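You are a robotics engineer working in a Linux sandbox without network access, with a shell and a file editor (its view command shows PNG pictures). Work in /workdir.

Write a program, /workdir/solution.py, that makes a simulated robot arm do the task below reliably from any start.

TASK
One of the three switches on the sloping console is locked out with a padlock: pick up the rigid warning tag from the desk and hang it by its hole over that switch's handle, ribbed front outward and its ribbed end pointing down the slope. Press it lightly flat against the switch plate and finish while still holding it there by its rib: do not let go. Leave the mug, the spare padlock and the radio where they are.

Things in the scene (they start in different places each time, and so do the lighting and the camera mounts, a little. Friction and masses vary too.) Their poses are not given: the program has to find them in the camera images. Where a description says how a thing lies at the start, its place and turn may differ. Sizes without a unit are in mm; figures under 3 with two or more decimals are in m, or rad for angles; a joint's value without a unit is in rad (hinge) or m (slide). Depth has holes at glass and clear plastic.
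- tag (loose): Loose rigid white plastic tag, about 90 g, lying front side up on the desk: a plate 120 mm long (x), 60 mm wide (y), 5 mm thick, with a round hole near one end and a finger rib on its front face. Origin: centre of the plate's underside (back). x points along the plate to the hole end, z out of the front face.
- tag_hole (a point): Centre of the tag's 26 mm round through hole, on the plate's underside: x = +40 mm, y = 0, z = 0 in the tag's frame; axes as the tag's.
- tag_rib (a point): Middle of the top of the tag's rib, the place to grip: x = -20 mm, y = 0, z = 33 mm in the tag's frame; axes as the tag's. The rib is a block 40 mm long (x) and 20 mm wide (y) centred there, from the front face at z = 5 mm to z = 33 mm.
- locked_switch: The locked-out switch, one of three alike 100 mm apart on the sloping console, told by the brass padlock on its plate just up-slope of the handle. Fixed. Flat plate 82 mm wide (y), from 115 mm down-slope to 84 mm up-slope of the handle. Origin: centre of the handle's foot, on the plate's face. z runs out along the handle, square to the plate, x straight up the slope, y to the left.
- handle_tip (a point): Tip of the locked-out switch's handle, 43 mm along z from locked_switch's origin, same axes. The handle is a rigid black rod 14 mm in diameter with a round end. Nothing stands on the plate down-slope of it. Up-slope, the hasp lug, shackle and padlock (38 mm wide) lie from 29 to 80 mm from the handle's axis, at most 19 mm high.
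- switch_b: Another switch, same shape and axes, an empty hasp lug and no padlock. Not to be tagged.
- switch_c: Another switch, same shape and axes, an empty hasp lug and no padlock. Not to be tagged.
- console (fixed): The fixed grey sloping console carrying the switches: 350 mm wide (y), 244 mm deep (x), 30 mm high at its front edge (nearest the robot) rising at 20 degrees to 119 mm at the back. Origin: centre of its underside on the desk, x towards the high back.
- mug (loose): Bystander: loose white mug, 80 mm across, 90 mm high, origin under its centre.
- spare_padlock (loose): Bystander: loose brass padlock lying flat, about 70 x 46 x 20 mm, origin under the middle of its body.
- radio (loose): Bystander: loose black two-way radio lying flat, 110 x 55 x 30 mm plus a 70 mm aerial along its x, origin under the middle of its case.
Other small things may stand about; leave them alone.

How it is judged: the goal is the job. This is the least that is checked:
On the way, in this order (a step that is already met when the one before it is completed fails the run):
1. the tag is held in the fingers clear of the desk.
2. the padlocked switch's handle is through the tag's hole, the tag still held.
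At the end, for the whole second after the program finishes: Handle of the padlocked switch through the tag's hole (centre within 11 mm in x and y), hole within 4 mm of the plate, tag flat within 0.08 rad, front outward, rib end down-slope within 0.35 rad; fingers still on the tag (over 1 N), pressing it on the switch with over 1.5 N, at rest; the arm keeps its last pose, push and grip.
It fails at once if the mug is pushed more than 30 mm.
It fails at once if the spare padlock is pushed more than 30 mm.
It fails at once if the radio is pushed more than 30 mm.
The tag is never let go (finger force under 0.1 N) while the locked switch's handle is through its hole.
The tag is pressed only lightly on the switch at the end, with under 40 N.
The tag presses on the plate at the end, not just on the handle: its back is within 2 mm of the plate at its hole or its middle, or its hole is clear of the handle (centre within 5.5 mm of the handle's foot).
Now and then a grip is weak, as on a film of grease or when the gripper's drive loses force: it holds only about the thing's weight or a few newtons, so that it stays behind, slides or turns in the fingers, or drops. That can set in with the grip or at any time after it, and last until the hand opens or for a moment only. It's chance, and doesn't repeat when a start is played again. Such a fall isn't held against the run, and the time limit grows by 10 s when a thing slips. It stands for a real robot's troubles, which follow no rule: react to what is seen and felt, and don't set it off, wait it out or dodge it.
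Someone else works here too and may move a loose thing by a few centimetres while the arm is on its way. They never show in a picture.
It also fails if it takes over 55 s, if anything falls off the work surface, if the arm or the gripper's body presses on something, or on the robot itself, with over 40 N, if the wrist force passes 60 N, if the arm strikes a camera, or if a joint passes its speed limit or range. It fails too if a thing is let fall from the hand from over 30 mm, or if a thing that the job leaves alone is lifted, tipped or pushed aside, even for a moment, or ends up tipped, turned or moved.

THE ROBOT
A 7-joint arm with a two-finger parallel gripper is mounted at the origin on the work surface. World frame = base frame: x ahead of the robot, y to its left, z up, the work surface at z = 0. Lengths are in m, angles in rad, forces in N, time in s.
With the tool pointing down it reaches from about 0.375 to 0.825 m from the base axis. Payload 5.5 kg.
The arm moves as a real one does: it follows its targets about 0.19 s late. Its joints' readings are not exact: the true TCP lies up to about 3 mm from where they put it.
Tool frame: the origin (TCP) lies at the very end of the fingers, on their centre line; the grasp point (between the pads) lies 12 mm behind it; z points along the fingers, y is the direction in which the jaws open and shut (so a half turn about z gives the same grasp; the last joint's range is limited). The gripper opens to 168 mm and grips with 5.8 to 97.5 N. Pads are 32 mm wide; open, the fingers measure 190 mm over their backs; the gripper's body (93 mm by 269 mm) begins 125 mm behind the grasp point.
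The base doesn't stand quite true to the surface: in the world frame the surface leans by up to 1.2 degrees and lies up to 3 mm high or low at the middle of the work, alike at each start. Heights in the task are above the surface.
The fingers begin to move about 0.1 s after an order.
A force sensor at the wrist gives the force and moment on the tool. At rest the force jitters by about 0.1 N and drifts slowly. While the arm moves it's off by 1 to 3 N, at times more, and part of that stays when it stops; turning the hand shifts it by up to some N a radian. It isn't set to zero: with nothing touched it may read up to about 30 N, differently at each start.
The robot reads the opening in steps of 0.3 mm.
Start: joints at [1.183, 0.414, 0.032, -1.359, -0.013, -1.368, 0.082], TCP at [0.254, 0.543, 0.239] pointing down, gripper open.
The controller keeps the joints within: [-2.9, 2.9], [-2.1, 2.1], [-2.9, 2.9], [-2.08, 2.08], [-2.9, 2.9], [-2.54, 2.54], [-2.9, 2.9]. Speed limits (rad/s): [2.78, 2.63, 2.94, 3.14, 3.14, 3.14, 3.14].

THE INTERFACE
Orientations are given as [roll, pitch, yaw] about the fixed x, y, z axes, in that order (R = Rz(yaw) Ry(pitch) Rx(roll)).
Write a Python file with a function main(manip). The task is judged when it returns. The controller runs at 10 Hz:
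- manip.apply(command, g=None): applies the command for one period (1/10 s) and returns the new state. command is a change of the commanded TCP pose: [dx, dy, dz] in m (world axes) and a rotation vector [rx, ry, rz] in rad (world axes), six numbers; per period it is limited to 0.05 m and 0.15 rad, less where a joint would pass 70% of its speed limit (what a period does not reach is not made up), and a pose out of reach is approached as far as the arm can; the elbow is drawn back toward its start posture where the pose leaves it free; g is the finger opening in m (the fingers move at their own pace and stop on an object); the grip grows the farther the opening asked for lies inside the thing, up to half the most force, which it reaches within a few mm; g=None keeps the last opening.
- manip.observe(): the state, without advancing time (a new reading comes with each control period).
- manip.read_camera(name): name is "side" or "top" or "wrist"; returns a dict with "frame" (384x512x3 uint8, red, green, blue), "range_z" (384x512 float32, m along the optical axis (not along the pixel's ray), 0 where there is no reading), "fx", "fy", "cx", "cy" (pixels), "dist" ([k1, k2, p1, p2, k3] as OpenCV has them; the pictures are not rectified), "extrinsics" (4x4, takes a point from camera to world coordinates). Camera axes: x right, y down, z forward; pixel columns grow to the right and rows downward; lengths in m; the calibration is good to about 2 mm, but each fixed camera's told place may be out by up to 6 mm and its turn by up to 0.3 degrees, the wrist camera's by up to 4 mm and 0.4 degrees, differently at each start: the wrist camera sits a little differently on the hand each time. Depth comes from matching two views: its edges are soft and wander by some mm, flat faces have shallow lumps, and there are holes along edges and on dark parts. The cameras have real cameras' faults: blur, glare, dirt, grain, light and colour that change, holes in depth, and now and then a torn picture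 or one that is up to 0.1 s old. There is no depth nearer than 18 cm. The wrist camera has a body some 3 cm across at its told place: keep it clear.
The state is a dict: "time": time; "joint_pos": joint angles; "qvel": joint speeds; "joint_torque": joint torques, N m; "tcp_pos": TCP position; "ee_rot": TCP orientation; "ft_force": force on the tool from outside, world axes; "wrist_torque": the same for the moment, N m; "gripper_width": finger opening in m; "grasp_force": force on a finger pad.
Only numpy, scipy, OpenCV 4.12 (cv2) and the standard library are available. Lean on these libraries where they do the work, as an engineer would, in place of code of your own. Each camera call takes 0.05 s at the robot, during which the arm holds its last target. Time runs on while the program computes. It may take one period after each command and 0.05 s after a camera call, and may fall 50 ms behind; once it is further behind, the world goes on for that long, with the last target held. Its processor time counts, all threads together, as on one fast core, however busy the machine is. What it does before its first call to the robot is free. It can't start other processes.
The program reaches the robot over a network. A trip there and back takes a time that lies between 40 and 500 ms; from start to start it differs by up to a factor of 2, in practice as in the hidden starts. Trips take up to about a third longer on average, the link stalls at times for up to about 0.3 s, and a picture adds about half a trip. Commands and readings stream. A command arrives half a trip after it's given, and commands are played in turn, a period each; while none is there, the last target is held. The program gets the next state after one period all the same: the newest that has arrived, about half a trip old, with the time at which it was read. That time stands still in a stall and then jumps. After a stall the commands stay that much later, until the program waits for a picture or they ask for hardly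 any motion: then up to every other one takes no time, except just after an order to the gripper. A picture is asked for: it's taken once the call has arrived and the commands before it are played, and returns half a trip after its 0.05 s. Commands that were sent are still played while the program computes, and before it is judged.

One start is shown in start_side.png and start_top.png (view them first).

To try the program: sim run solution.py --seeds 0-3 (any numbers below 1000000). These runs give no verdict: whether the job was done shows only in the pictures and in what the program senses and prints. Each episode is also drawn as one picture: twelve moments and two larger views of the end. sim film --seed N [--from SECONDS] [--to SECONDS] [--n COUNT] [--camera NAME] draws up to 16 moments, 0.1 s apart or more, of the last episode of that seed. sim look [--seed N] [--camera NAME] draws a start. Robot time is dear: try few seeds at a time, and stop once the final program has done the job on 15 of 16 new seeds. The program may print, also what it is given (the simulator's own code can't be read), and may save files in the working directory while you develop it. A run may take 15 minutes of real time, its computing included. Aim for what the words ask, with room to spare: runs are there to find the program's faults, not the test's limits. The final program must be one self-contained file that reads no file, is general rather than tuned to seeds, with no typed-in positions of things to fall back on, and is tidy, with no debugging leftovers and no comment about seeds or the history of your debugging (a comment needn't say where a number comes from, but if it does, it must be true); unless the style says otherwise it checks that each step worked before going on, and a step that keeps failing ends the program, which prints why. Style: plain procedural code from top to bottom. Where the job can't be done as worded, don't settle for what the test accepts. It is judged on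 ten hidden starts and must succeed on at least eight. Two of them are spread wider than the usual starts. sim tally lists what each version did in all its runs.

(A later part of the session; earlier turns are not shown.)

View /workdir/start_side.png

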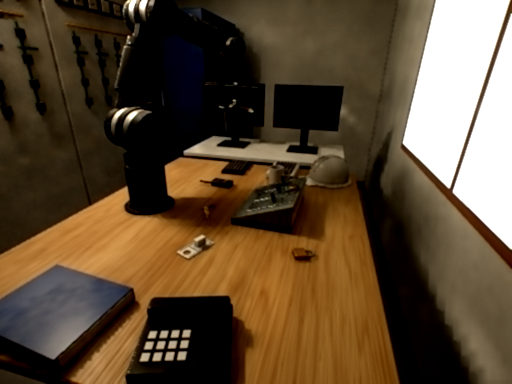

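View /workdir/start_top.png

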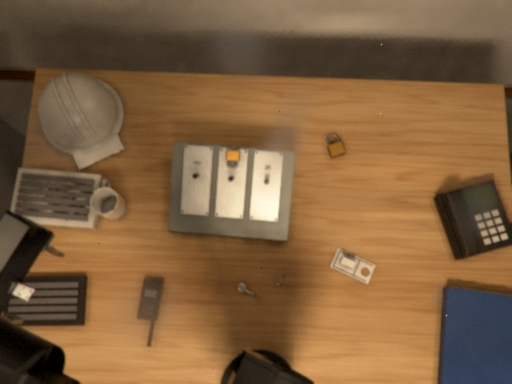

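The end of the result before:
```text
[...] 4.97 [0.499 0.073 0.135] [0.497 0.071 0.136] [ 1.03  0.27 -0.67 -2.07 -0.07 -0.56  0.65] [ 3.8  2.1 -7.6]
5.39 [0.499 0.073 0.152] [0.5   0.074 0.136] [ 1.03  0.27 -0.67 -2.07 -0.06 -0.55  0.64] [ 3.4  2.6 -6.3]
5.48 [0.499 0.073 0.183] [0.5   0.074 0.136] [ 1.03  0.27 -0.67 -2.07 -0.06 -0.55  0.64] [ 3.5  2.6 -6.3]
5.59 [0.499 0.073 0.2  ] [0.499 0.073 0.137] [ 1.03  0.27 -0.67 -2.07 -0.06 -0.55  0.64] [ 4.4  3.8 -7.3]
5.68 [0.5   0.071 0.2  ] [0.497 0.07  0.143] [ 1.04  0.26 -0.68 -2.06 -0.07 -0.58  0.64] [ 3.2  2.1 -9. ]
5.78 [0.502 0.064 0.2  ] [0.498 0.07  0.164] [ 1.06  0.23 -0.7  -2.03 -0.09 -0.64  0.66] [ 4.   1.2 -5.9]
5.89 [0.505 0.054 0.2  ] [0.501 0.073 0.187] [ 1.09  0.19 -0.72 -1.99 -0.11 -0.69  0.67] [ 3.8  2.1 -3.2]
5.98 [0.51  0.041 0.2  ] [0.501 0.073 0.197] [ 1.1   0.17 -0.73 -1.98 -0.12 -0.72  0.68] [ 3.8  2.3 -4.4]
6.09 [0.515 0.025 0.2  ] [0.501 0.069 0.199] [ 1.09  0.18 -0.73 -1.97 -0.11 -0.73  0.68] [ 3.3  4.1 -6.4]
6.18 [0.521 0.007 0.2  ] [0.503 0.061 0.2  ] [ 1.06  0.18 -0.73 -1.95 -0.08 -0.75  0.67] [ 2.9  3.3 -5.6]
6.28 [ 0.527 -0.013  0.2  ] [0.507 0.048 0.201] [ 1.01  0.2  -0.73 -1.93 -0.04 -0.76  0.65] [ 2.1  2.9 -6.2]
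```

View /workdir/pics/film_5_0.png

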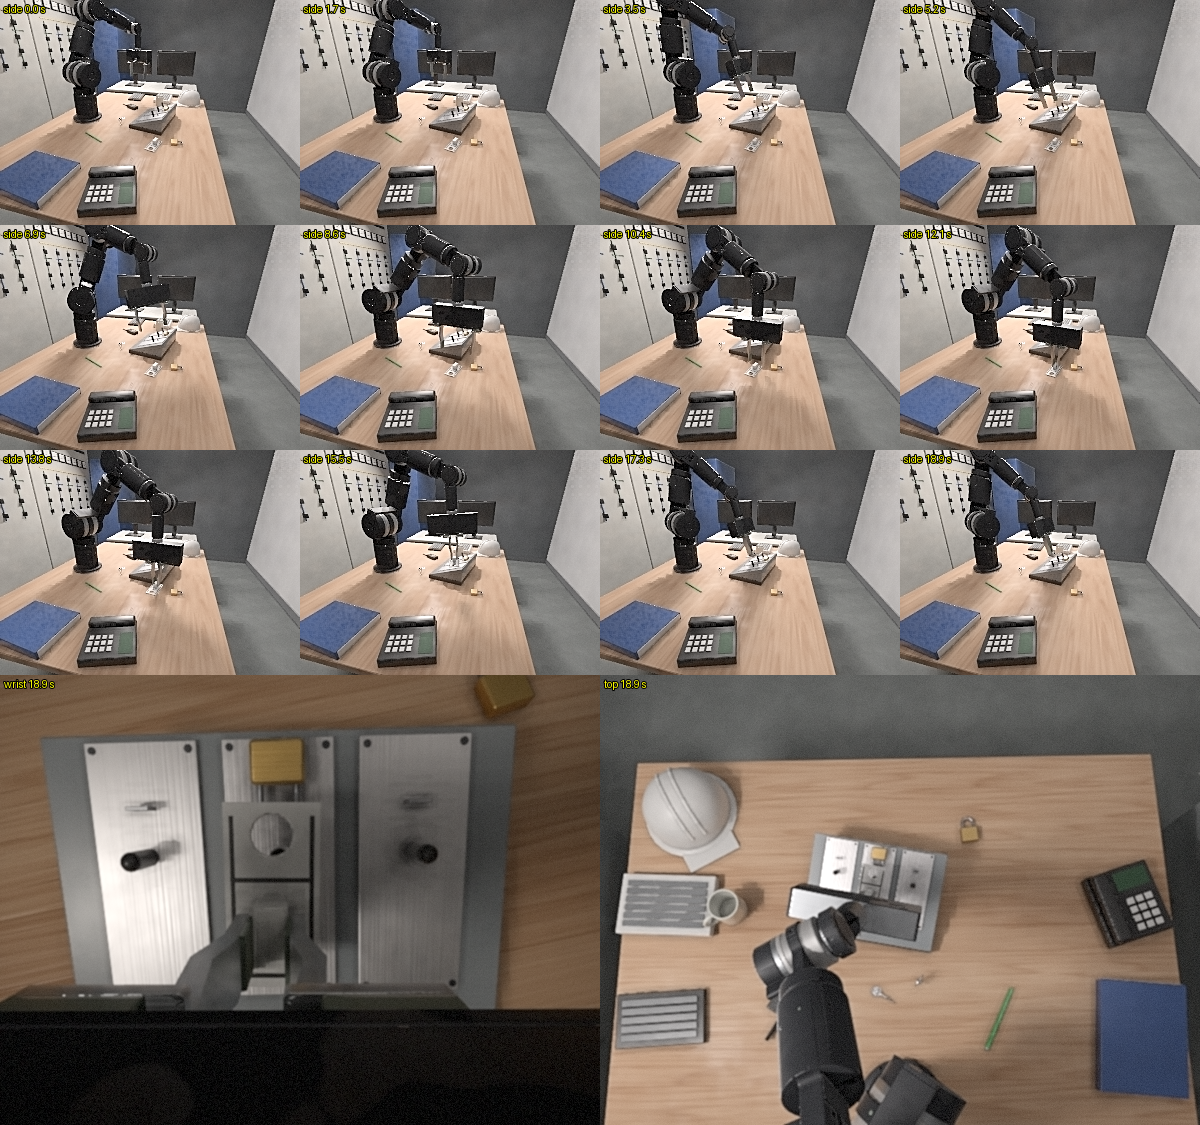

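```bash
cd /workdir; cat > vision.py <<'E'
"""Hang the warning tag over the handle of the padlocked switch and hold it pressed there.

Lengths are in m. Frames are 4x4 matrices into the world. The "hand" frame is the tool
frame turned so that z points back up the fingers; the wrist camera is on its +x side.
"""
import cv2
import numpy as np
from scipy.optimize import least_squares
from scipy.spatial.transform import Rotation
from scipy.special import expit

# Shapes of the things.
TAG_THICKNESS = 0.005
HOLE_X, HOLE_RADIUS = 0.040, 0.013
RIB_X, RIB_HEIGHT, RIB_WIDTH = -0.020, 0.028, 0.020
HANDLE_HEIGHT, HANDLE_RADIUS = 0.043, 0.007
SWITCH_PITCH = 0.100
SLOPE = np.radians(20)
CONSOLE_MID_HEIGHT = 0.0745
HANDLE_UP_SLOPE = 0.032     # from the middle of the console's face to the row of handles
PLATE_THICKNESS = 0.004

X_AXIS, Y_AXIS, Z_AXIS = np.eye(3)
ALL_TURNS = np.radians(np.arange(0, 360, 10))
inv = np.linalg.inv


# ---------------------------------------------------------------- geometry

def make_frame(origin, x, z):
    z = z / np.linalg.norm(z)
    x = x - (x @ z) * z
    x = x / np.linalg.norm(x)
    frame = np.eye(4)
    frame[:3] = np.column_stack([x, np.cross(z, x), z, origin])
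    return frame


def offset(x=0.0, y=0.0, z=0.0, turn=0.0):
    return make_frame([x, y, z], np.array([np.cos(turn), np.sin(turn), 0.0]), Z_AXIS)


def to_world(frame, points):
    return points @ frame[:3, :3].T + frame[:3, 3]


def to_local(frame, points):
    return (points - frame[:3, 3]) @ frame[:3, :3]


def tilt_of(frame):
    return np.arccos(np.clip(frame[2, 2], -1, 1))


def turn_of(frame):
    return np.arctan2(frame[1, 0], frame[0, 0])


def fit_plane(points, frame, bands):
    """Lay the frame's xy plane into the points that lie within ever narrower bands of it."""
    for band in bands:
        near = points[np.abs(to_local(frame, points)[:, 2]) < band]
        if len(near) < 30:
            break
        normal = np.linalg.eigh(np.cov(near.T))[1][:, 0]
        normal *= np.sign(normal @ frame[:3, 2])
        origin = frame[:3, 3] - normal * ((frame[:3, 3] - near.mean(0)) @ normal)
        frame = make_frame(origin, frame[:3, 0], normal)
    return frame


# ---------------------------------------------------------------- pictures

def camera_matrix(shot):
    return np.array([[shot["fx"], 0, shot["cx"]], [0, shot["fy"], shot["cy"]], [0, 0, 1]])


def point_cloud(shot):
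    """World points of every other pixel that has a depth."""
    depth = shot["range_z"]
    rows, cols = np.nonzero(depth > 0)
    keep = (rows + cols) % 2 == 0
    rows, cols = rows[keep], cols[keep]
    if not len(rows):
        return np.zeros((0, 3))
    pixels = np.column_stack([cols, rows]).astype(np.float32)[:, None]
    rays = cv2.undistortPoints(pixels, camera_matrix(shot), np.asarray(shot["dist"], float))[:, 0]
    z = depth[rows, cols]
    return to_world(np.asarray(shot["extrinsics"]), np.column_stack([rays * z[:, None], z]))


def square_grid(half, step):
    ticks = np.arange(-round(half / step), round(half / step) + 1) * step
    return np.meshgrid(ticks, ticks)


def plan_view(shot, frame, half, step):
    """The colour picture resampled on a square of the frame's xy plane (black where unseen)."""
    x, y = square_grid(half, step)
    seen = to_local(np.asarray(shot["extrinsics"]), to_world(frame, np.dstack([x, y, 0 * x])))
    pixels = cv2.projectPoints(seen.reshape(-1, 3), np.zeros(3), np.zeros(3), camera_matrix(shot),
                               np.asarray(shot["dist"], float))[0]
    pixels = pixels.reshape(*x.shape, 2).astype(np.float32)
    return cv2.remap(shot["frame"], pixels, None, cv2.INTER_LINEAR).astype(np.float32)


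def height_map(points, frame, half, step):
    """Mean height over the frame's xy plane per cell, and which cells hold any point."""
    local = to_local(frame, points)
    size = 2 * round(half / step) + 1
    cell = np.round(local[:, :2] / step).astype(int) + size // 2
    inside = ((cell >= 0) & (cell < size)).all(1)
    index = cell[inside, 1] * size + cell[inside, 0]
    count = np.bincount(index, minlength=size * size).reshape(size, size)
    total = np.bincount(index, local[inside, 2], size * size).reshape(size, size)
    return total / np.maximum(count, 1), count > 0


# ---------------------------------------------------------------- shape matching
# A model maps (x, y) to (expected value, weight); `soft` is the width of its edges.

def box(x, y, half_x, half_y, soft):
    return expit((half_x - np.abs(x)) / soft) * expit((half_y - np.abs(y)) / soft)


def disc(x, y, radius, soft):
    return expit((radius - np.hypot(x, y)) / soft)


def turned(x, y, turn):
    return np.cos(turn) * x + np.sin(turn) * y, np.cos(turn) * y - np.sin(turn) * x


def search_model(image, valid, step, model, model_half, turns):
    """Best placement of the model on a map: (mean squared error, frame from the map's middle)."""
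    x, y = square_grid(model_half, step)
    valid = valid.astype(np.float32)
    image = image.astype(np.float32) * valid
    middle = (image.shape[0] - x.shape[0]) // 2
    best_error, best = np.inf, np.eye(4)
    for turn in turns:
        value, weight = model(*turned(x, y, turn), step / 3)
        weight = weight / weight.sum()
        squares, cross, expected, cover = (
            cv2.matchTemplate(a, b.astype(np.float32), cv2.TM_CCORR)
            for a, b in ((image ** 2, weight), (image, weight * value),
                         (valid, weight * value ** 2), (valid, weight)))
        errors = np.where(cover > 0.35, (squares - 2 * cross + expected) / np.maximum(cover, 0.35), 1e3)
        error, _, (col, row), _ = cv2.minMaxLoc(errors)
        if error < best_error:
            best_error, best = error, offset((col - middle) * step, (row - middle) * step, 0, turn)
    return best_error, best


def refine_model(points, frame, model, relief):
    """Slide and turn the frame in its plane until the model fits the points' relief."""
    x, y, z = to_local(frame, points).T
    weight = model(x, y, 0.001)[1]
    keep = np.nonzero(weight > 0.1)[0]
    if len(keep) < 100:
        return frame
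    keep = keep[::1 + len(keep) // 6000]
    x, y, seen, weight = x[keep], y[keep], relief(z[keep]), np.sqrt(weight[keep])

    def residuals(p):
        return weight * (model(*turned(x - p[0], y - p[1], p[2]), 0.0008)[0] - seen)

    p = least_squares(residuals, np.zeros(3), x_scale=[0.001, 0.001, 0.02], loss="soft_l1",
                      max_nfev=12, ftol=1e-4).x
    return frame @ offset(p[0], p[1], 0, p[2])


def console_model(x, y, soft):
    height = box(x, y, 0.122, 0.175, soft) * (CONSOLE_MID_HEIGHT + x * np.tan(SLOPE))
    return height, box(x, y, 0.14, 0.2, soft)


def tag_outline_model(x, y, soft):
    hole = disc(x - HOLE_X, y, HOLE_RADIUS, soft)
    return box(x, y, 0.06, 0.03, soft) - hole, box(x, y, 0.07, 0.04, soft) + 2 * hole


def tag_relief(height):
    """Heights over the tag's front face, scaled so that both its edge and its rib count."""
    return np.clip(height / TAG_THICKNESS, -1, 0) + np.clip(height / RIB_HEIGHT, 0, 1)


def tag_model(x, y, soft):
    outline, weight = tag_outline_model(x, y, soft)
    return outline - 1 + box(x - RIB_X, y, 0.02, RIB_WIDTH / 2, soft), weight


def switch_relief(height):
    """Heights over the switch plates, scaled so that both their edges and the handles count."""
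    return np.clip(height / PLATE_THICKNESS, -1, 0) + 3 * np.clip(height / HANDLE_HEIGHT, 0, 1)


def switch_row_model(x, y, soft):
    """The three switches about the middle one's handle; lugs and padlock carry no weight."""
    across = y - SWITCH_PITCH * np.clip(np.round(y / SWITCH_PITCH), -1, 1)
    plates = box(x + 0.0155, across, 0.0995, 0.041, soft)
    handles = disc(x, across, HANDLE_RADIUS, soft)
    weight = box(x + 0.015, y, 0.11, 0.155, soft) * (1 - box(x - 0.058, across, 0.036, 0.026, soft))
    return plates - 1 + 2.8 * handles, weight


# ---------------------------------------------------------------- finding things

def find_desk_and_console(points):
    """The desk's plane, and a frame on the switch plates at the middle handle's foot."""
    desk = fit_plane(points[::4], offset(0.5), [0.03, 0.015, 0.01, 0.008])
    console = desk
    for half, step, turns in ((0.72, 0.012, np.arange(-90, 91, 6)), (0.28, 0.004, np.arange(-4, 5))):
        heights, valid = height_map(points, console, half, step)
        error, place = search_model(np.clip(heights, 0, 0.14), valid, step, console_model, 0.25,
                                    np.radians(turns))
        console = console @ place
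    if np.sqrt(error) > 0.025:
        return desk, None
    normal = np.array([-np.sin(SLOPE), 0, np.cos(SLOPE)])
    face = console @ make_frame([0, 0, CONSOLE_MID_HEIGHT], X_AXIS, normal)
    return desk, face @ offset(HANDLE_UP_SLOPE, 0, PLATE_THICKNESS)


def find_locked_slot(shot, row):
    """Which switch (-1, 0 or 1 along the row's y) has brass up-slope of its handle, or None."""
    brass = []
    for slot in (-1, 0, 1):
        view = plan_view(shot, row @ offset(0.06, slot * SWITCH_PITCH, 0.015), 0.022, 0.002)
        red, blue = view[..., 0], view[..., 2]
        brass.append(np.percentile((red - blue) / (red + blue + 20), 70))
    second, first = np.sort(brass)[1:]
    return int(np.argmax(brass)) - 1 if first - second > 0.06 else None


def spot_tag(shot, desk):
    """Rough frame of the tag on the desk, from its white outline in the overhead picture."""
    step = 0.005
    view = plan_view(shot, desk @ offset(z=TAG_THICKNESS), 0.75, step)
    blueness, light = (view[..., 2] + 3) / (view[..., 0] + 3), view.sum(2)
    x, y = square_grid(0.75, step)
    work_area = (np.abs(x) < 0.3) & (np.abs(y) < 0.5) & (light > 0)
    wood = np.median(blueness[work_area])
    white = np.clip((blueness / wood - 1) / 0.5, 0, 1) * (light > 0.5 * np.median(light[work_area]))
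    error, place = search_model(white, light > -1, step, tag_outline_model, 0.08, ALL_TURNS)
    return (desk @ place if error < 0.17 else None), error


def fit_tag(points, face, reach, turns):
    """Frame of the tag whose front face is in about the given plane, or None if it isn't there."""
    step = 0.003
    heights, valid = height_map(points, face, 0.081 + reach, step)
    face = face @ search_model(tag_relief(heights), valid, step, tag_model, 0.081, turns)[1]
    points = points[(np.abs(to_local(face, points)) < [0.08, 0.05, 0.3]).all(1)]
    for bands in ([0.004, 0.002], [0.002]):
        x, y, _ = to_local(face, points).T
        face = fit_plane(points[np.abs(tag_model(x, y, 0.002)[0]) < 0.15], face, bands)
        face = refine_model(points, face, tag_model, tag_relief)
    x, y, z = to_local(face, points).T
    value, weight = tag_model(x, y, 0.001)
    on_face = np.abs(z) < 0.0025
    parts = (on_face[np.abs(value) < 0.1], np.abs(z[value > 0.9] - RIB_HEIGHT) < 0.005,
             ~on_face[(value < -0.9) & (weight > 0.5)])
    fit_tag.dbg = [(len(p), round(float(p.mean()), 2) if len(p) else 0) for p in parts]
    if any(len(part) < 25 or part.mean() < 0.6 for part in parts):
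        return None
    return face @ offset(z=-TAG_THICKNESS)


def fit_switch_row(points, row):
    """The row frame fitted to a wrist view, or None if the plates aren't where it says."""
    local = to_local(row, points)
    points = points[(np.abs(local) < [0.15, 0.19, 0.3]).all(1)]
    for reach in (0.03, 0.0):
        x, y, z = to_local(row, points).T
        value, weight = switch_row_model(x, y, 0.003)
        on_plates = (np.abs(value) < 0.1) & (weight > 0.5)
        if on_plates.sum() < 500:
            return None
        row = row @ offset(z=np.median(z[on_plates]))
        row = fit_plane(points[on_plates], row, [0.008, 0.003, 0.0015])
        if reach:
            heights, valid = height_map(points, row, 0.165 + reach, 0.003)
            row = row @ search_model(switch_relief(heights), valid, 0.003, switch_row_model, 0.165,
                                     np.radians(np.arange(-6, 7, 2)))[1]
        row = refine_model(points, row, switch_row_model, switch_relief)
    x, y, z = to_local(row, points).T
    value, weight = switch_row_model(x, y, 0.001)
    misfit = np.abs(value - switch_relief(z))[weight > 0.5] > 0.5
    fit_switch_row.dbg = misfit.mean()
    return row if misfit.mean() < 0.12 else None
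E
cat > t3.py <<'E'
from vision import *
import pickle,glob,time
np.set_printoptions(precision=4,suppress=True)
def hand(s):
    T=np.eye(4);T[:3,:3]=Rotation.from_euler('xyz',s['ee_rot']).as_matrix()@np.diag([1,-1,-1]);T[:3,3]=s['tcp_pos'];return T
def d6(T): return np.r_[T[:3,3]*1000,np.degrees(Rotation.from_matrix(T[:3,:3]).as_rotvec())].round(1)
rows=[]
def view(c,T,r):
    im=cv2.resize(plan_view(c,T,.05,.0005),None,fx=1.5,fy=1.5).astype('u1')[...,::-1].copy(); cv2.circle(im,(150,150),int(r*3000),(0,0,255),1); return im
for f in sorted(glob.glob('data/q_*')):
    d=pickle.load(open(f,'rb')); t=time.process_time(); c=d['top']
    desk,row=find_desk_and_console(point_cloud(c)); t1=time.process_time(); slot=find_locked_slot(c,row); tag,e=spot_tag(c,desk); print('top',t1-t,time.process_time()-t,slot,e); r=[]
    for k in['sw14','sw7','over']:
        t=time.process_time();c=d[k];P=point_cloud(c);P=P[to_local(hand(c['s']),P)[:,2]<-.02]; R=fit_switch_row(P,row); print(k,round(time.process_time()-t,2),fit_switch_row.dbg,d6(inv(row)@R),find_locked_slot(c,R))
        r.append(view(c,R@offset(0,slot*.1,.037),.007))
        x,y,z=to_local(R,P).T
        print('   gap z',np.median(z[(abs(abs(y)-.05)<.005)&(abs(x)<.05)]),[ (np.array([x[m].mean(),y[m].mean()-s*.1,np.percentile(z[m],95)])*1000).round(1) for s in(-1,0,1) for m in [(np.hypot(x,y-s*.1)<.015)&(z>.034)] if m.any()])
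    for k in['tag12','tag6']:
        t=time.process_time();c=d[k];P=point_cloud(c);P=P[to_local(hand(c['s']),P)[:,2]<-.01]; S=fit_plane(P[::5],tag,[.015,.006,.003,.002]); T=fit_tag(P,S@offset(z=.005),.09,ALL_TURNS); print(k,round(time.process_time()-t,2),fit_tag.dbg,d6(inv(tag)@T))
    r.append(view(c,T@offset(.04,0,.005),.013))
    for k in['held','over']:
        t=time.process_time();c=d[k];P=point_cloud(c);H=hand(c['s']); L=to_local(H,P); m=(L[:,0]>.03)&(L[:,0]<.07)&(abs(L[:,1])<.025)&(abs(L[:,2])<.025)
        S=fit_plane(P[m],H@offset(.02,0,np.median(L[m,2])),[.01,.003,.002]); P=P[~((abs(L[:,0])<.022)&(abs(L[:,1])>.008)&(L[:,2]>-.003))&(L[:,2]<.03)]
        T=fit_tag(P,S,.021,[0]); print(k,round(time.process_time()-t,2),fit_tag.dbg,T is not None and d6(inv(H)@T))
        if T is not None: r.append(view(c,T@offset(.04,0,.005),.013))
    rows.append(np.hstack(r+[r[0]*0]*(6-len(r))))
cv2.imwrite('m.png',np.vstack(rows))
E
python3 t3.py
```

View /workdir/m.png

```text
top 0.2909193699999999 0.5980711249999999 0 0.03311619162559509
sw14 0.21 0.019838463542635947 [-5.1 -1.1  1.2 -0.   0.1  1.1] 0
   gap z -0.004054662788888198 [array([ 0.2,  2. , 42.7]), array([ 0.5,  0.7, 42.8]), array([ 0.3, -1.9, 43.1])]
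sw7 0.21 0.0211333961502221 [-5.3 -0.8  0.7 -0.   0.2  1. ] 0
   gap z -0.0039453815673643495 [array([ 0.7,  1.6, 43.1]), array([ 0.7,  0.4, 43.1]), array([ 0.8, -2.1, 43.1])]
over 0.11 0.027855452785545277 [-4.9 -1.   0.7 -0.   0.2  1.1] 0
   gap z -0.0039533347641186834 [array([ 0.5,  2.1, 43.3]), array([ 4.3,  3.3, 47.7]), array([ 0.3, -2.2, 42.9])]
tag12 0.14 [(2384, 0.98), (323, 1.0), (2094, 1.0)] [ 0.3 -0.8 -2.3 -0.   0.2 -2.4]
tag6 0.16 [(3368, 0.99), (488, 1.0), (2582, 1.0)] [ 0.5 -0.9 -2.6  0.1  0.2 -2.9]
held 0.1 [(2895, 0.99), (363, 1.0), (1303, 1.0)] [ 18.6   1.8 -18.9   0.1   0.3   1.4]
over 0.08 [(3231, 0.99), (338, 1.0), (1151, 1.0)] [ 17.7   2.2 -19.1   0.    0.3   1.3]
top 0.25734838800000004 0.5489547890000002 0 0.0598120391368866
sw14 0.2 0.02509821038847665 [-9.8 -6.5 -1.3 -0.3  0.3  1.3] 0
   gap z -0.004050754038276455 [array([ 0.7,  0.9, 43.2]), array([ 0.7, -0. , 43.8]), array([ 0.7, -1.3, 43.2])]
sw7 0.22 0.021954402395025715 [-10.1  -6.1  -1.5  -0.3   0.4   1.4] 0
   gap z -0.004033256142876996 [array([ 0.7,  2.1, 43.2]), array([ 1. , -0.2, 43.3]), array([ 0.8, -1.9, 43.3])]
over 0.11 0.02624418188327963 [-9.9 -6.  -1.6 -0.3  0.3  1.5] 0
   gap z -0.004017221430214562 [array([ 0.4,  2.3, 43.2]), array([ 0.7, -2. , 43. ])]
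tag12 0.16 [(2673, 0.99), (364, 1.0), (2107, 1.0)] [ 6.7 -2.3 -5.7 -0.3  0.5  5.3]
tag6 0.17 [(3426, 0.99), (533, 1.0), (2637, 1.0)] [ 7.  -2.1 -5.7 -0.5  0.5  4.8]
held 0.09 [(3864, 0.99), (615, 1.0), (1185, 1.0)] [ 32.4   1.3 -22.1  -0.4   0.4   0.8]
over 0.09 [(3881, 0.98), (618, 1.0), (1131, 1.0)] [ 32.    1.4 -22.3  -0.4   0.6   0.8]
top 0.27728173000000034 0.5549868680000003 1 0.03521937131881714
sw14 0.21 0.02290622763063708 [ 2.6 -8.5  2.8 -0.2  0.4  1.4] 1
   gap z -0.003931052596672986 [array([ 1. ,  3.6, 42. ]), array([ 0.6,  2.8, 42.9]), array([ 0.3,  0.5, 42.9])]
sw7 0.22 0.019341836120803754 [ 2.7 -8.3  2.3 -0.2  0.4  1.4] 1
   gap z -0.004031845072531322 [array([ 0.6,  2.2, 42.8]), array([ 0.8,  0.3, 42.8])]
over 0.11 0.024956696949344267 [ 3.2 -8.6  2.2 -0.2  0.4  1.2] 1
   gap z -0.004025591699216506 [array([ 0. ,  1.9, 43.3]), array([ 1.,  4., 43.])]
tag12 0.14 [(2698, 0.98), (370, 1.0), (2137, 1.0)] [ 0.6 -6.9  3.7  0.2  0.4  3.9]
tag6 0.11 [(3122, 0.99), (537, 1.0), (2472, 1.0)] [ 0.9 -6.8  3.4 -0.2  0.3  3.4]
held 0.04 [(3417, 0.99), (200, 1.0), (1451, 1.0)] [ 16.8   5.  -13.3   0.1   0.4   1.4]
over 0.04 [(3460, 0.98), (202, 1.0), (1207, 1.0)] [ 17.5   4.7 -13.5   0.1   0.5   1.4]
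```

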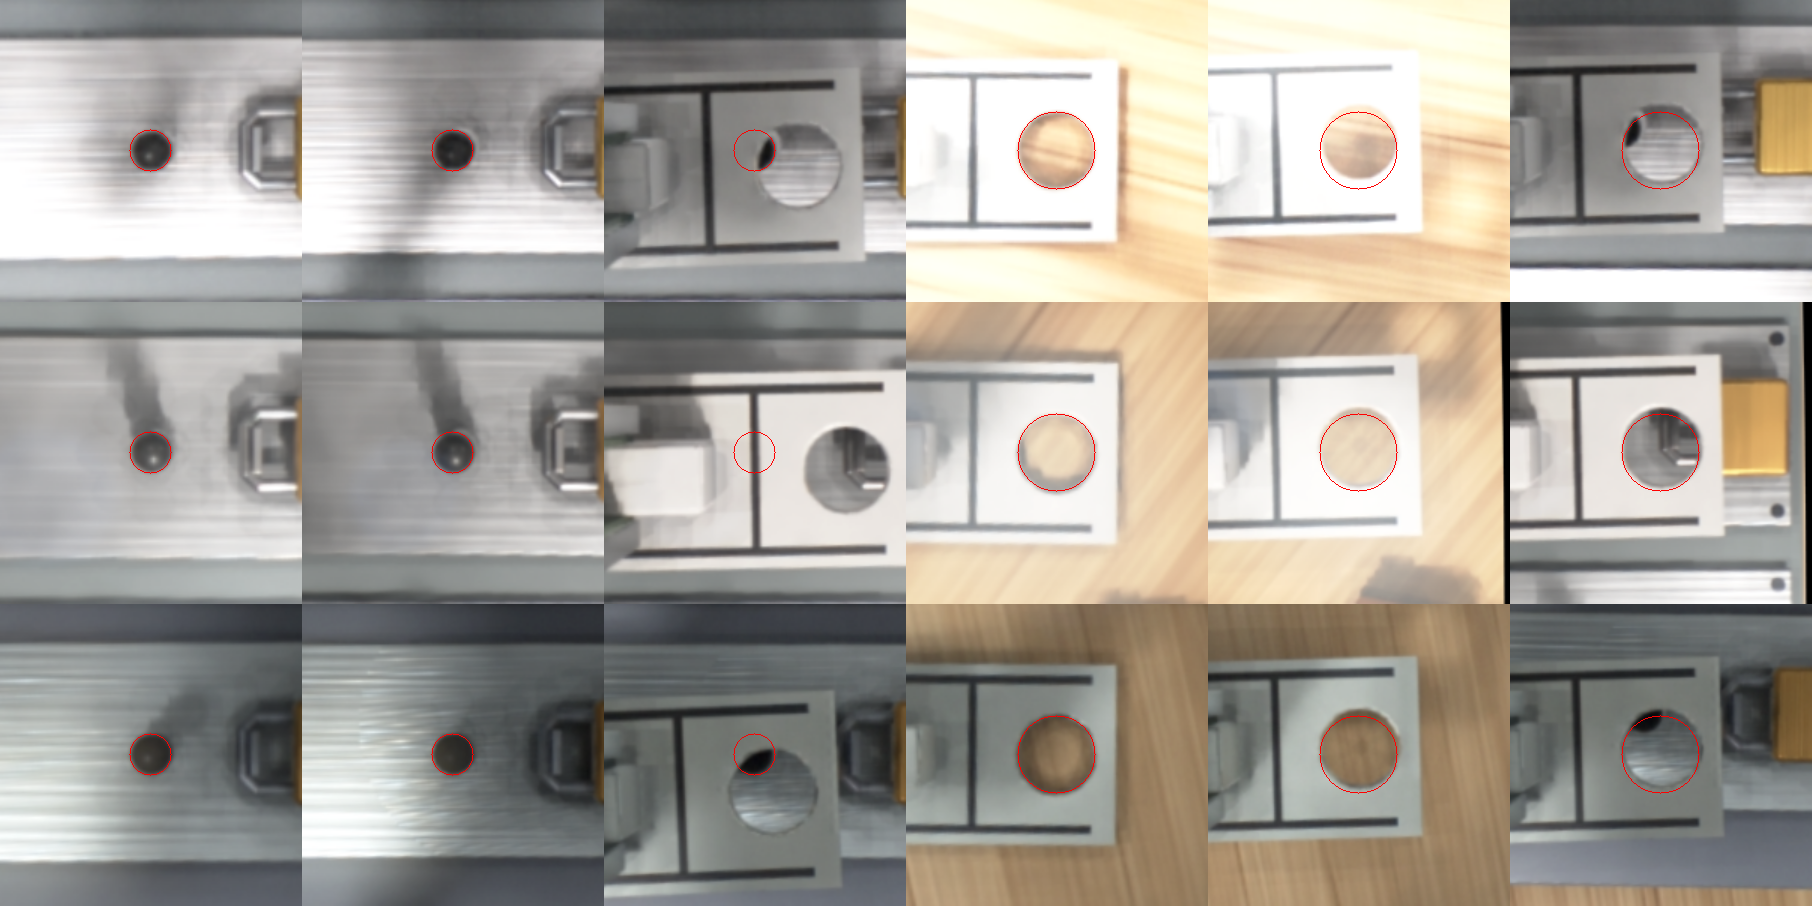

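```bash
cd /workdir; python3 - <<'E'
s=open('vision.py').read()
a=s.index('def point_cloud'); b=s.index('def square_grid')
s=s[:a]+'''def pixel_rays(shot, mask):
    """World directions, per metre of depth, of every other pixel of the mask, and their depths."""
    rows, cols = np.nonzero(mask)
    keep = (rows + cols) % 2 == 0
    rows, cols = rows[keep], cols[keep]
    if not len(rows):
        return np.zeros((0, 3)), np.zeros(0)
    pixels = np.column_stack([cols, rows]).astype(np.float32)[:, None]
    rays = cv2.undistortPoints(pixels, camera_matrix(shot), np.asarray(shot["dist"], float))[:, 0]
    rays = np.column_stack([rays, np.ones(len(rays))]) @ shot["extrinsics"][:3, :3].T
    return rays, shot["range_z"][rows, cols]


def point_cloud(shot):
    rays, depth = pixel_rays(shot, shot["range_z"] > 0)
    return shot["extrinsics"][:3, 3] + rays * depth[:, None]


def depth_shadow(shot, plane):
    """The pixels without a depth, as points on the given frame's xy plane."""
    rays, _ = pixel_rays(shot, shot["range_z"] <= 0)
    eye = shot["extrinsics"][:3, 3]
    depth = ((plane[:3, 3] - eye) @ plane[:3, 2]) / np.minimum(rays @ plane[:3, 2], -1e-3)
    return eye + rays * depth[:, None]


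'''+s[b:]
s=s.replace('np.asarray(shot["extrinsics"])','shot["extrinsics"]')
s=s.replace("HANDLE_UP_SLOPE = 0.032","HANDLE_UP_SLOPE = 0.029")
s=s.replace("    return (desk @ place if error < 0.17 else None), error","    return desk @ place if error < 0.17 else None")
s=s.replace("    fit_tag.dbg = [(len(p), round(float(p.mean()), 2) if len(p) else 0) for p in parts]\n","").replace("    fit_switch_row.dbg = misfit.mean()\n","")
s+='''

def without_fingers(points, hand):
    x, y, z = to_local(hand, points).T
    return points[~((np.abs(x) < 0.022 + 0.3 * z) & (np.abs(y) > 0.008) & (z > -0.002))]


def dominant_planes(points, near, count):
    """Frames on the largest upward-facing planes among the points, with origins by `near`."""
    rng = np.random.default_rng(0)
    points = points[::1 + len(points) // 3000]
    planes = []
    while len(planes) < count and len(points) > 60:
        a, b, c = points[rng.integers(len(points), size=(3, 400))]
        normals = np.cross(b - a, c - a)
        normals /= np.linalg.norm(normals, axis=1, keepdims=True) + 1e-12
        normals *= np.sign(normals[:, 2:])
        inliers = np.abs(points @ normals.T - (a * normals).sum(1)) < 0.0015
        support = inliers.sum(0) * (normals[:, 2] > 0.5)
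        best = np.argmax(support)
        if support[best] < 40:
            break
        origin = near[:3, 3] - normals[best] * ((near[:3, 3] - a[best]) @ normals[best])
        planes.append(fit_plane(points, make_frame(origin, near[:3, 0], normals[best]), [0.002]))
        points = points[np.abs(to_local(planes[-1], points)[:, 2]) > 0.0025]
    return planes


def find_lying_tag(shot, hand, guess, reach):
    """The tag within reach of the guess in a wrist view, lying flat or propped up, or None."""
    points = point_cloud(shot)
    points = points[(to_local(hand, points)[:, 2] < -0.003)
                    & (np.linalg.norm((points - guess[:3, 3])[:, :2], axis=1) < reach + 0.08)]
    planes = dominant_planes(points, guess, 5)
    for face in [plane @ offset(z=TAG_THICKNESS) for plane in planes[:2]] + planes:
        tag = fit_tag(points, face, reach, ALL_TURNS)
        if tag is not None:
            return tag
    return None


def find_held_tag(shot, hand):
    """The tag between the fingers in a wrist view, or None."""
    points = without_fingers(point_cloud(shot), hand)
    x, y, z = to_local(hand, points).T
    ahead = (x > 0.022) & (x < 0.06) & (np.abs(y) < 0.026) & (z > -0.055) & (z < 0.025)
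    for face in dominant_planes(points[ahead], hand @ offset(-RIB_X), 2):
        tag = fit_tag(points, face, 0.024, [0.0])
        if tag is not None:
            # A raised tag casts a depth shadow to one side; counting it as background centres the fit.
            shadow = depth_shadow(shot, tag)
            points = np.vstack([points, shadow[to_local(hand, shadow)[:, 0] > 0.028]])
            face = refine_model(points, tag @ offset(z=TAG_THICKNESS), tag_model, tag_relief)
            return face @ offset(z=-TAG_THICKNESS)
    return None


def find_switch_row(shot, hand, tag, row):
    """The switch row in a wrist view that is partly hidden by the held tag, or None."""
    points = without_fingers(point_cloud(shot), hand)
    x, y, z = to_local(tag, points).T
    on_tag = (np.abs(x) < 0.065) & (np.abs(y) < 0.035) & (np.hypot(x - HOLE_X, y) > 0.01)
    return fit_switch_row(points[~on_tag & (to_local(row, points)[:, 2] < HANDLE_HEIGHT + 0.012)], row)
'''
open('vision.py','w').write(s)
E
cat > t3.py <<'E'
from vision import *
import pickle,glob,time
np.set_printoptions(precision=4,suppress=True)
def hand(s):
    T=np.eye(4);T[:3,:3]=Rotation.from_euler('xyz',s['ee_rot']).as_matrix()@np.diag([1,-1,-1]);T[:3,3]=s['tcp_pos'];return T
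def d6(T): return np.r_[T[:3,3]*1000,np.degrees(Rotation.from_matrix(T[:3,:3]).as_rotvec())].round(1)
rows=[]
def view(c,T,r):
    im=cv2.resize(plan_view(c,T,.05,.0005),None,fx=1.5,fy=1.5).astype('u1')[...,::-1].copy(); cv2.circle(im,(150,150),int(r*3000),(0,0,255),1); return im
for f in sorted(glob.glob('data/q_*')):
    d=pickle.load(open(f,'rb')); c=d['top']
    desk,row=find_desk_and_console(point_cloud(c)); slot=find_locked_slot(c,row); tag=spot_tag(c,desk); r=[]
    for k in['tag12','tag6']:
        t=time.process_time();c=d[k];T=find_lying_tag(c,hand(c['s']),tag,.09); print(k,round(time.process_time()-t,2),d6(inv(tag)@T))
    for k in['held','over']:
        t=time.process_time();c=d[k];H=hand(c['s']); T=find_held_tag(c,H); print(k,round(time.process_time()-t,2),d6(inv(H)@T))
        r.append(view(c,T@offset(.04,0,.005),.013))
    R=find_switch_row(c,H,T,row); print(d6(inv(row)@R),find_locked_slot(c,R)); r.append(view(c,R@offset(0,slot*.1,.037),.007))
    rows.append(np.hstack(r))
cv2.imwrite('m.png',np.vstack(rows))
E
python3 t3.py
cat > t4.py <<'E'
# nearest reachable final pose, from the fitted kinematics
import numpy as np
from scipy.spatial.transform import Rotation as Ro
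from scipy.optimize import least_squares
L=np.array([[0.0,0.05,0.335],[0,0.05,0.236],[0,-0.041,0.236],[0,-0.041,0.207],[0,-0.03,0.207],[0,-0.03,0.222],[0,0,0.222]])
def fk(q):
    R=np.eye(3);p=0
    for i in range(7):
        ax=np.array([0,0,1.]) if i%2==0 else np.array([0,(1,-1,-1)[i//2],0.]); R=R@Ro.from_rotvec(q[i]*ax).as_matrix(); p=p+R@L[i]
    return p,R
lim=np.array([2.9,2.1,2.9,2.08,2.9,2.54,2.9])
for y in(0.1,0,-.1):
  q=np.array([.5,.3,-.2,-2,0,-.5,.5])
  for x in(.58,.55,.52,.5,.48,.46,.44):
    r=least_squares(lambda q:np.r_[fk(q)[0]-[x,y,.075],.3*(fk(q)[1][:,2]-[.342,0,-.94]),1e-3*q[2]],q,bounds=(-lim,lim));q=r.x;print(x,y,q.round(2),np.abs(r.fun[:6]).max().round(4))
E
python3 t4.py
```

View /workdir/m.png

```text
tag12 0.18 [ 0.3 -0.8 -2.3 -0.   0.2 -2.4]
tag6 0.22 [ 0.4 -0.9 -2.6  0.1  0.2 -2.8]
held 0.21 [ 18.4   1.4 -18.9   0.1   0.2   0.6]
over 0.18 [ 17.8   1.8 -19.1   0.    0.3   0.4]
[-1.9 -0.8  0.7 -0.   0.2  1.1] 0
tag12 0.2 [ 6.7 -2.3 -5.7 -0.3  0.5  5.3]
tag6 0.24 [ 7.  -2.1 -5.7 -0.5  0.4  4.8]
held 0.19 [ 32.5   1.  -22.1  -0.4   0.4  -0.1]
over 0.19 [ 31.9   1.1 -22.3  -0.4   0.6  -0. ]
[-7.  -6.  -1.6 -0.3  0.3  1.4] 0
tag12 0.19 [ 0.5 -6.9  3.7  0.2  0.4  3.9]
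tag6 0.22 [ 1.  -6.9  3.4 -0.2  0.3  3.4]
held 0.18 [ 16.9   4.7 -13.3   0.1   0.4   0.5]
over 0.18 [ 17.4   4.3 -13.5   0.1   0.5   0.5]
[ 6.1 -8.6  2.2 -0.2  0.4  1.2] 1
0.58 0.1 [ 0.33  0.31 -0.01 -2.08 -0.26 -0.43  0.64] 0.0001
0.55 0.1 [ 0.56  0.33 -0.24 -2.08 -0.09 -0.41  0.64] 0.0001
0.52 0.1 [ 0.79  0.36 -0.48 -2.08  0.11 -0.41  0.64] 0.0001
0.5 0.1 [ 0.94  0.4  -0.64 -2.08  0.27 -0.42  0.64] 0.0001
0.48 0.1 [ 1.09  0.46 -0.79 -2.08  0.45 -0.44  0.64] 0.0001
0.46 0.1 [ 1.22  0.54 -0.96 -2.08  0.68 -0.48  0.64] 0.0001
0.44 0.1 [ 1.33  0.68 -1.15 -2.08  0.97 -0.59  0.64] 0.0001
0.58 0 [ 0.11  0.29 -0.01 -2.08 -0.07 -0.42  0.6 ] 0.0001
0.55 0 [ 0.32  0.31 -0.25 -2.08  0.11 -0.42  0.6 ] 0.0001
0.52 0 [ 0.54  0.34 -0.49 -2.08  0.31 -0.42  0.6 ] 0.0001
0.5 0 [ 0.69  0.38 -0.66 -2.08  0.47 -0.44  0.6 ] 0.0001
0.48 0 [ 0.83  0.45 -0.84 -2.08  0.67 -0.48  0.6 ] 0.0001
0.46 0 [ 0.95  0.56 -1.05 -2.08  0.94 -0.58  0.6 ] 0.0001
0.44 0 [ 0.99  0.99 -1.44 -2.08  1.43 -1.02  0.6 ] 0.0002
0.58 -0.1 [-0.13  0.31 -0.   -2.03  0.1  -0.46  1.13] 0.0001
0.55 -0.1 [-0.09  0.28 -0.06 -2.08  0.16 -0.44  1.13] 0.0001
0.52 -0.1 [ 0.1   0.29 -0.3  -2.08  0.33 -0.46  1.13] 0.0001
0.5 -0.1 [ 0.23  0.31 -0.46 -2.08  0.45 -0.47  1.13] 0.0001
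0.48 -0.1 [ 0.36  0.35 -0.63 -2.08  0.6  -0.5   1.13] 0.0001
0.46 -0.1 [ 0.49  0.41 -0.82 -2.08  0.77 -0.55  1.13] 0.0001
0.44 -0.1 [ 0.61  0.53 -1.03 -2.08  1.01 -0.65  1.13] 0.0001
```

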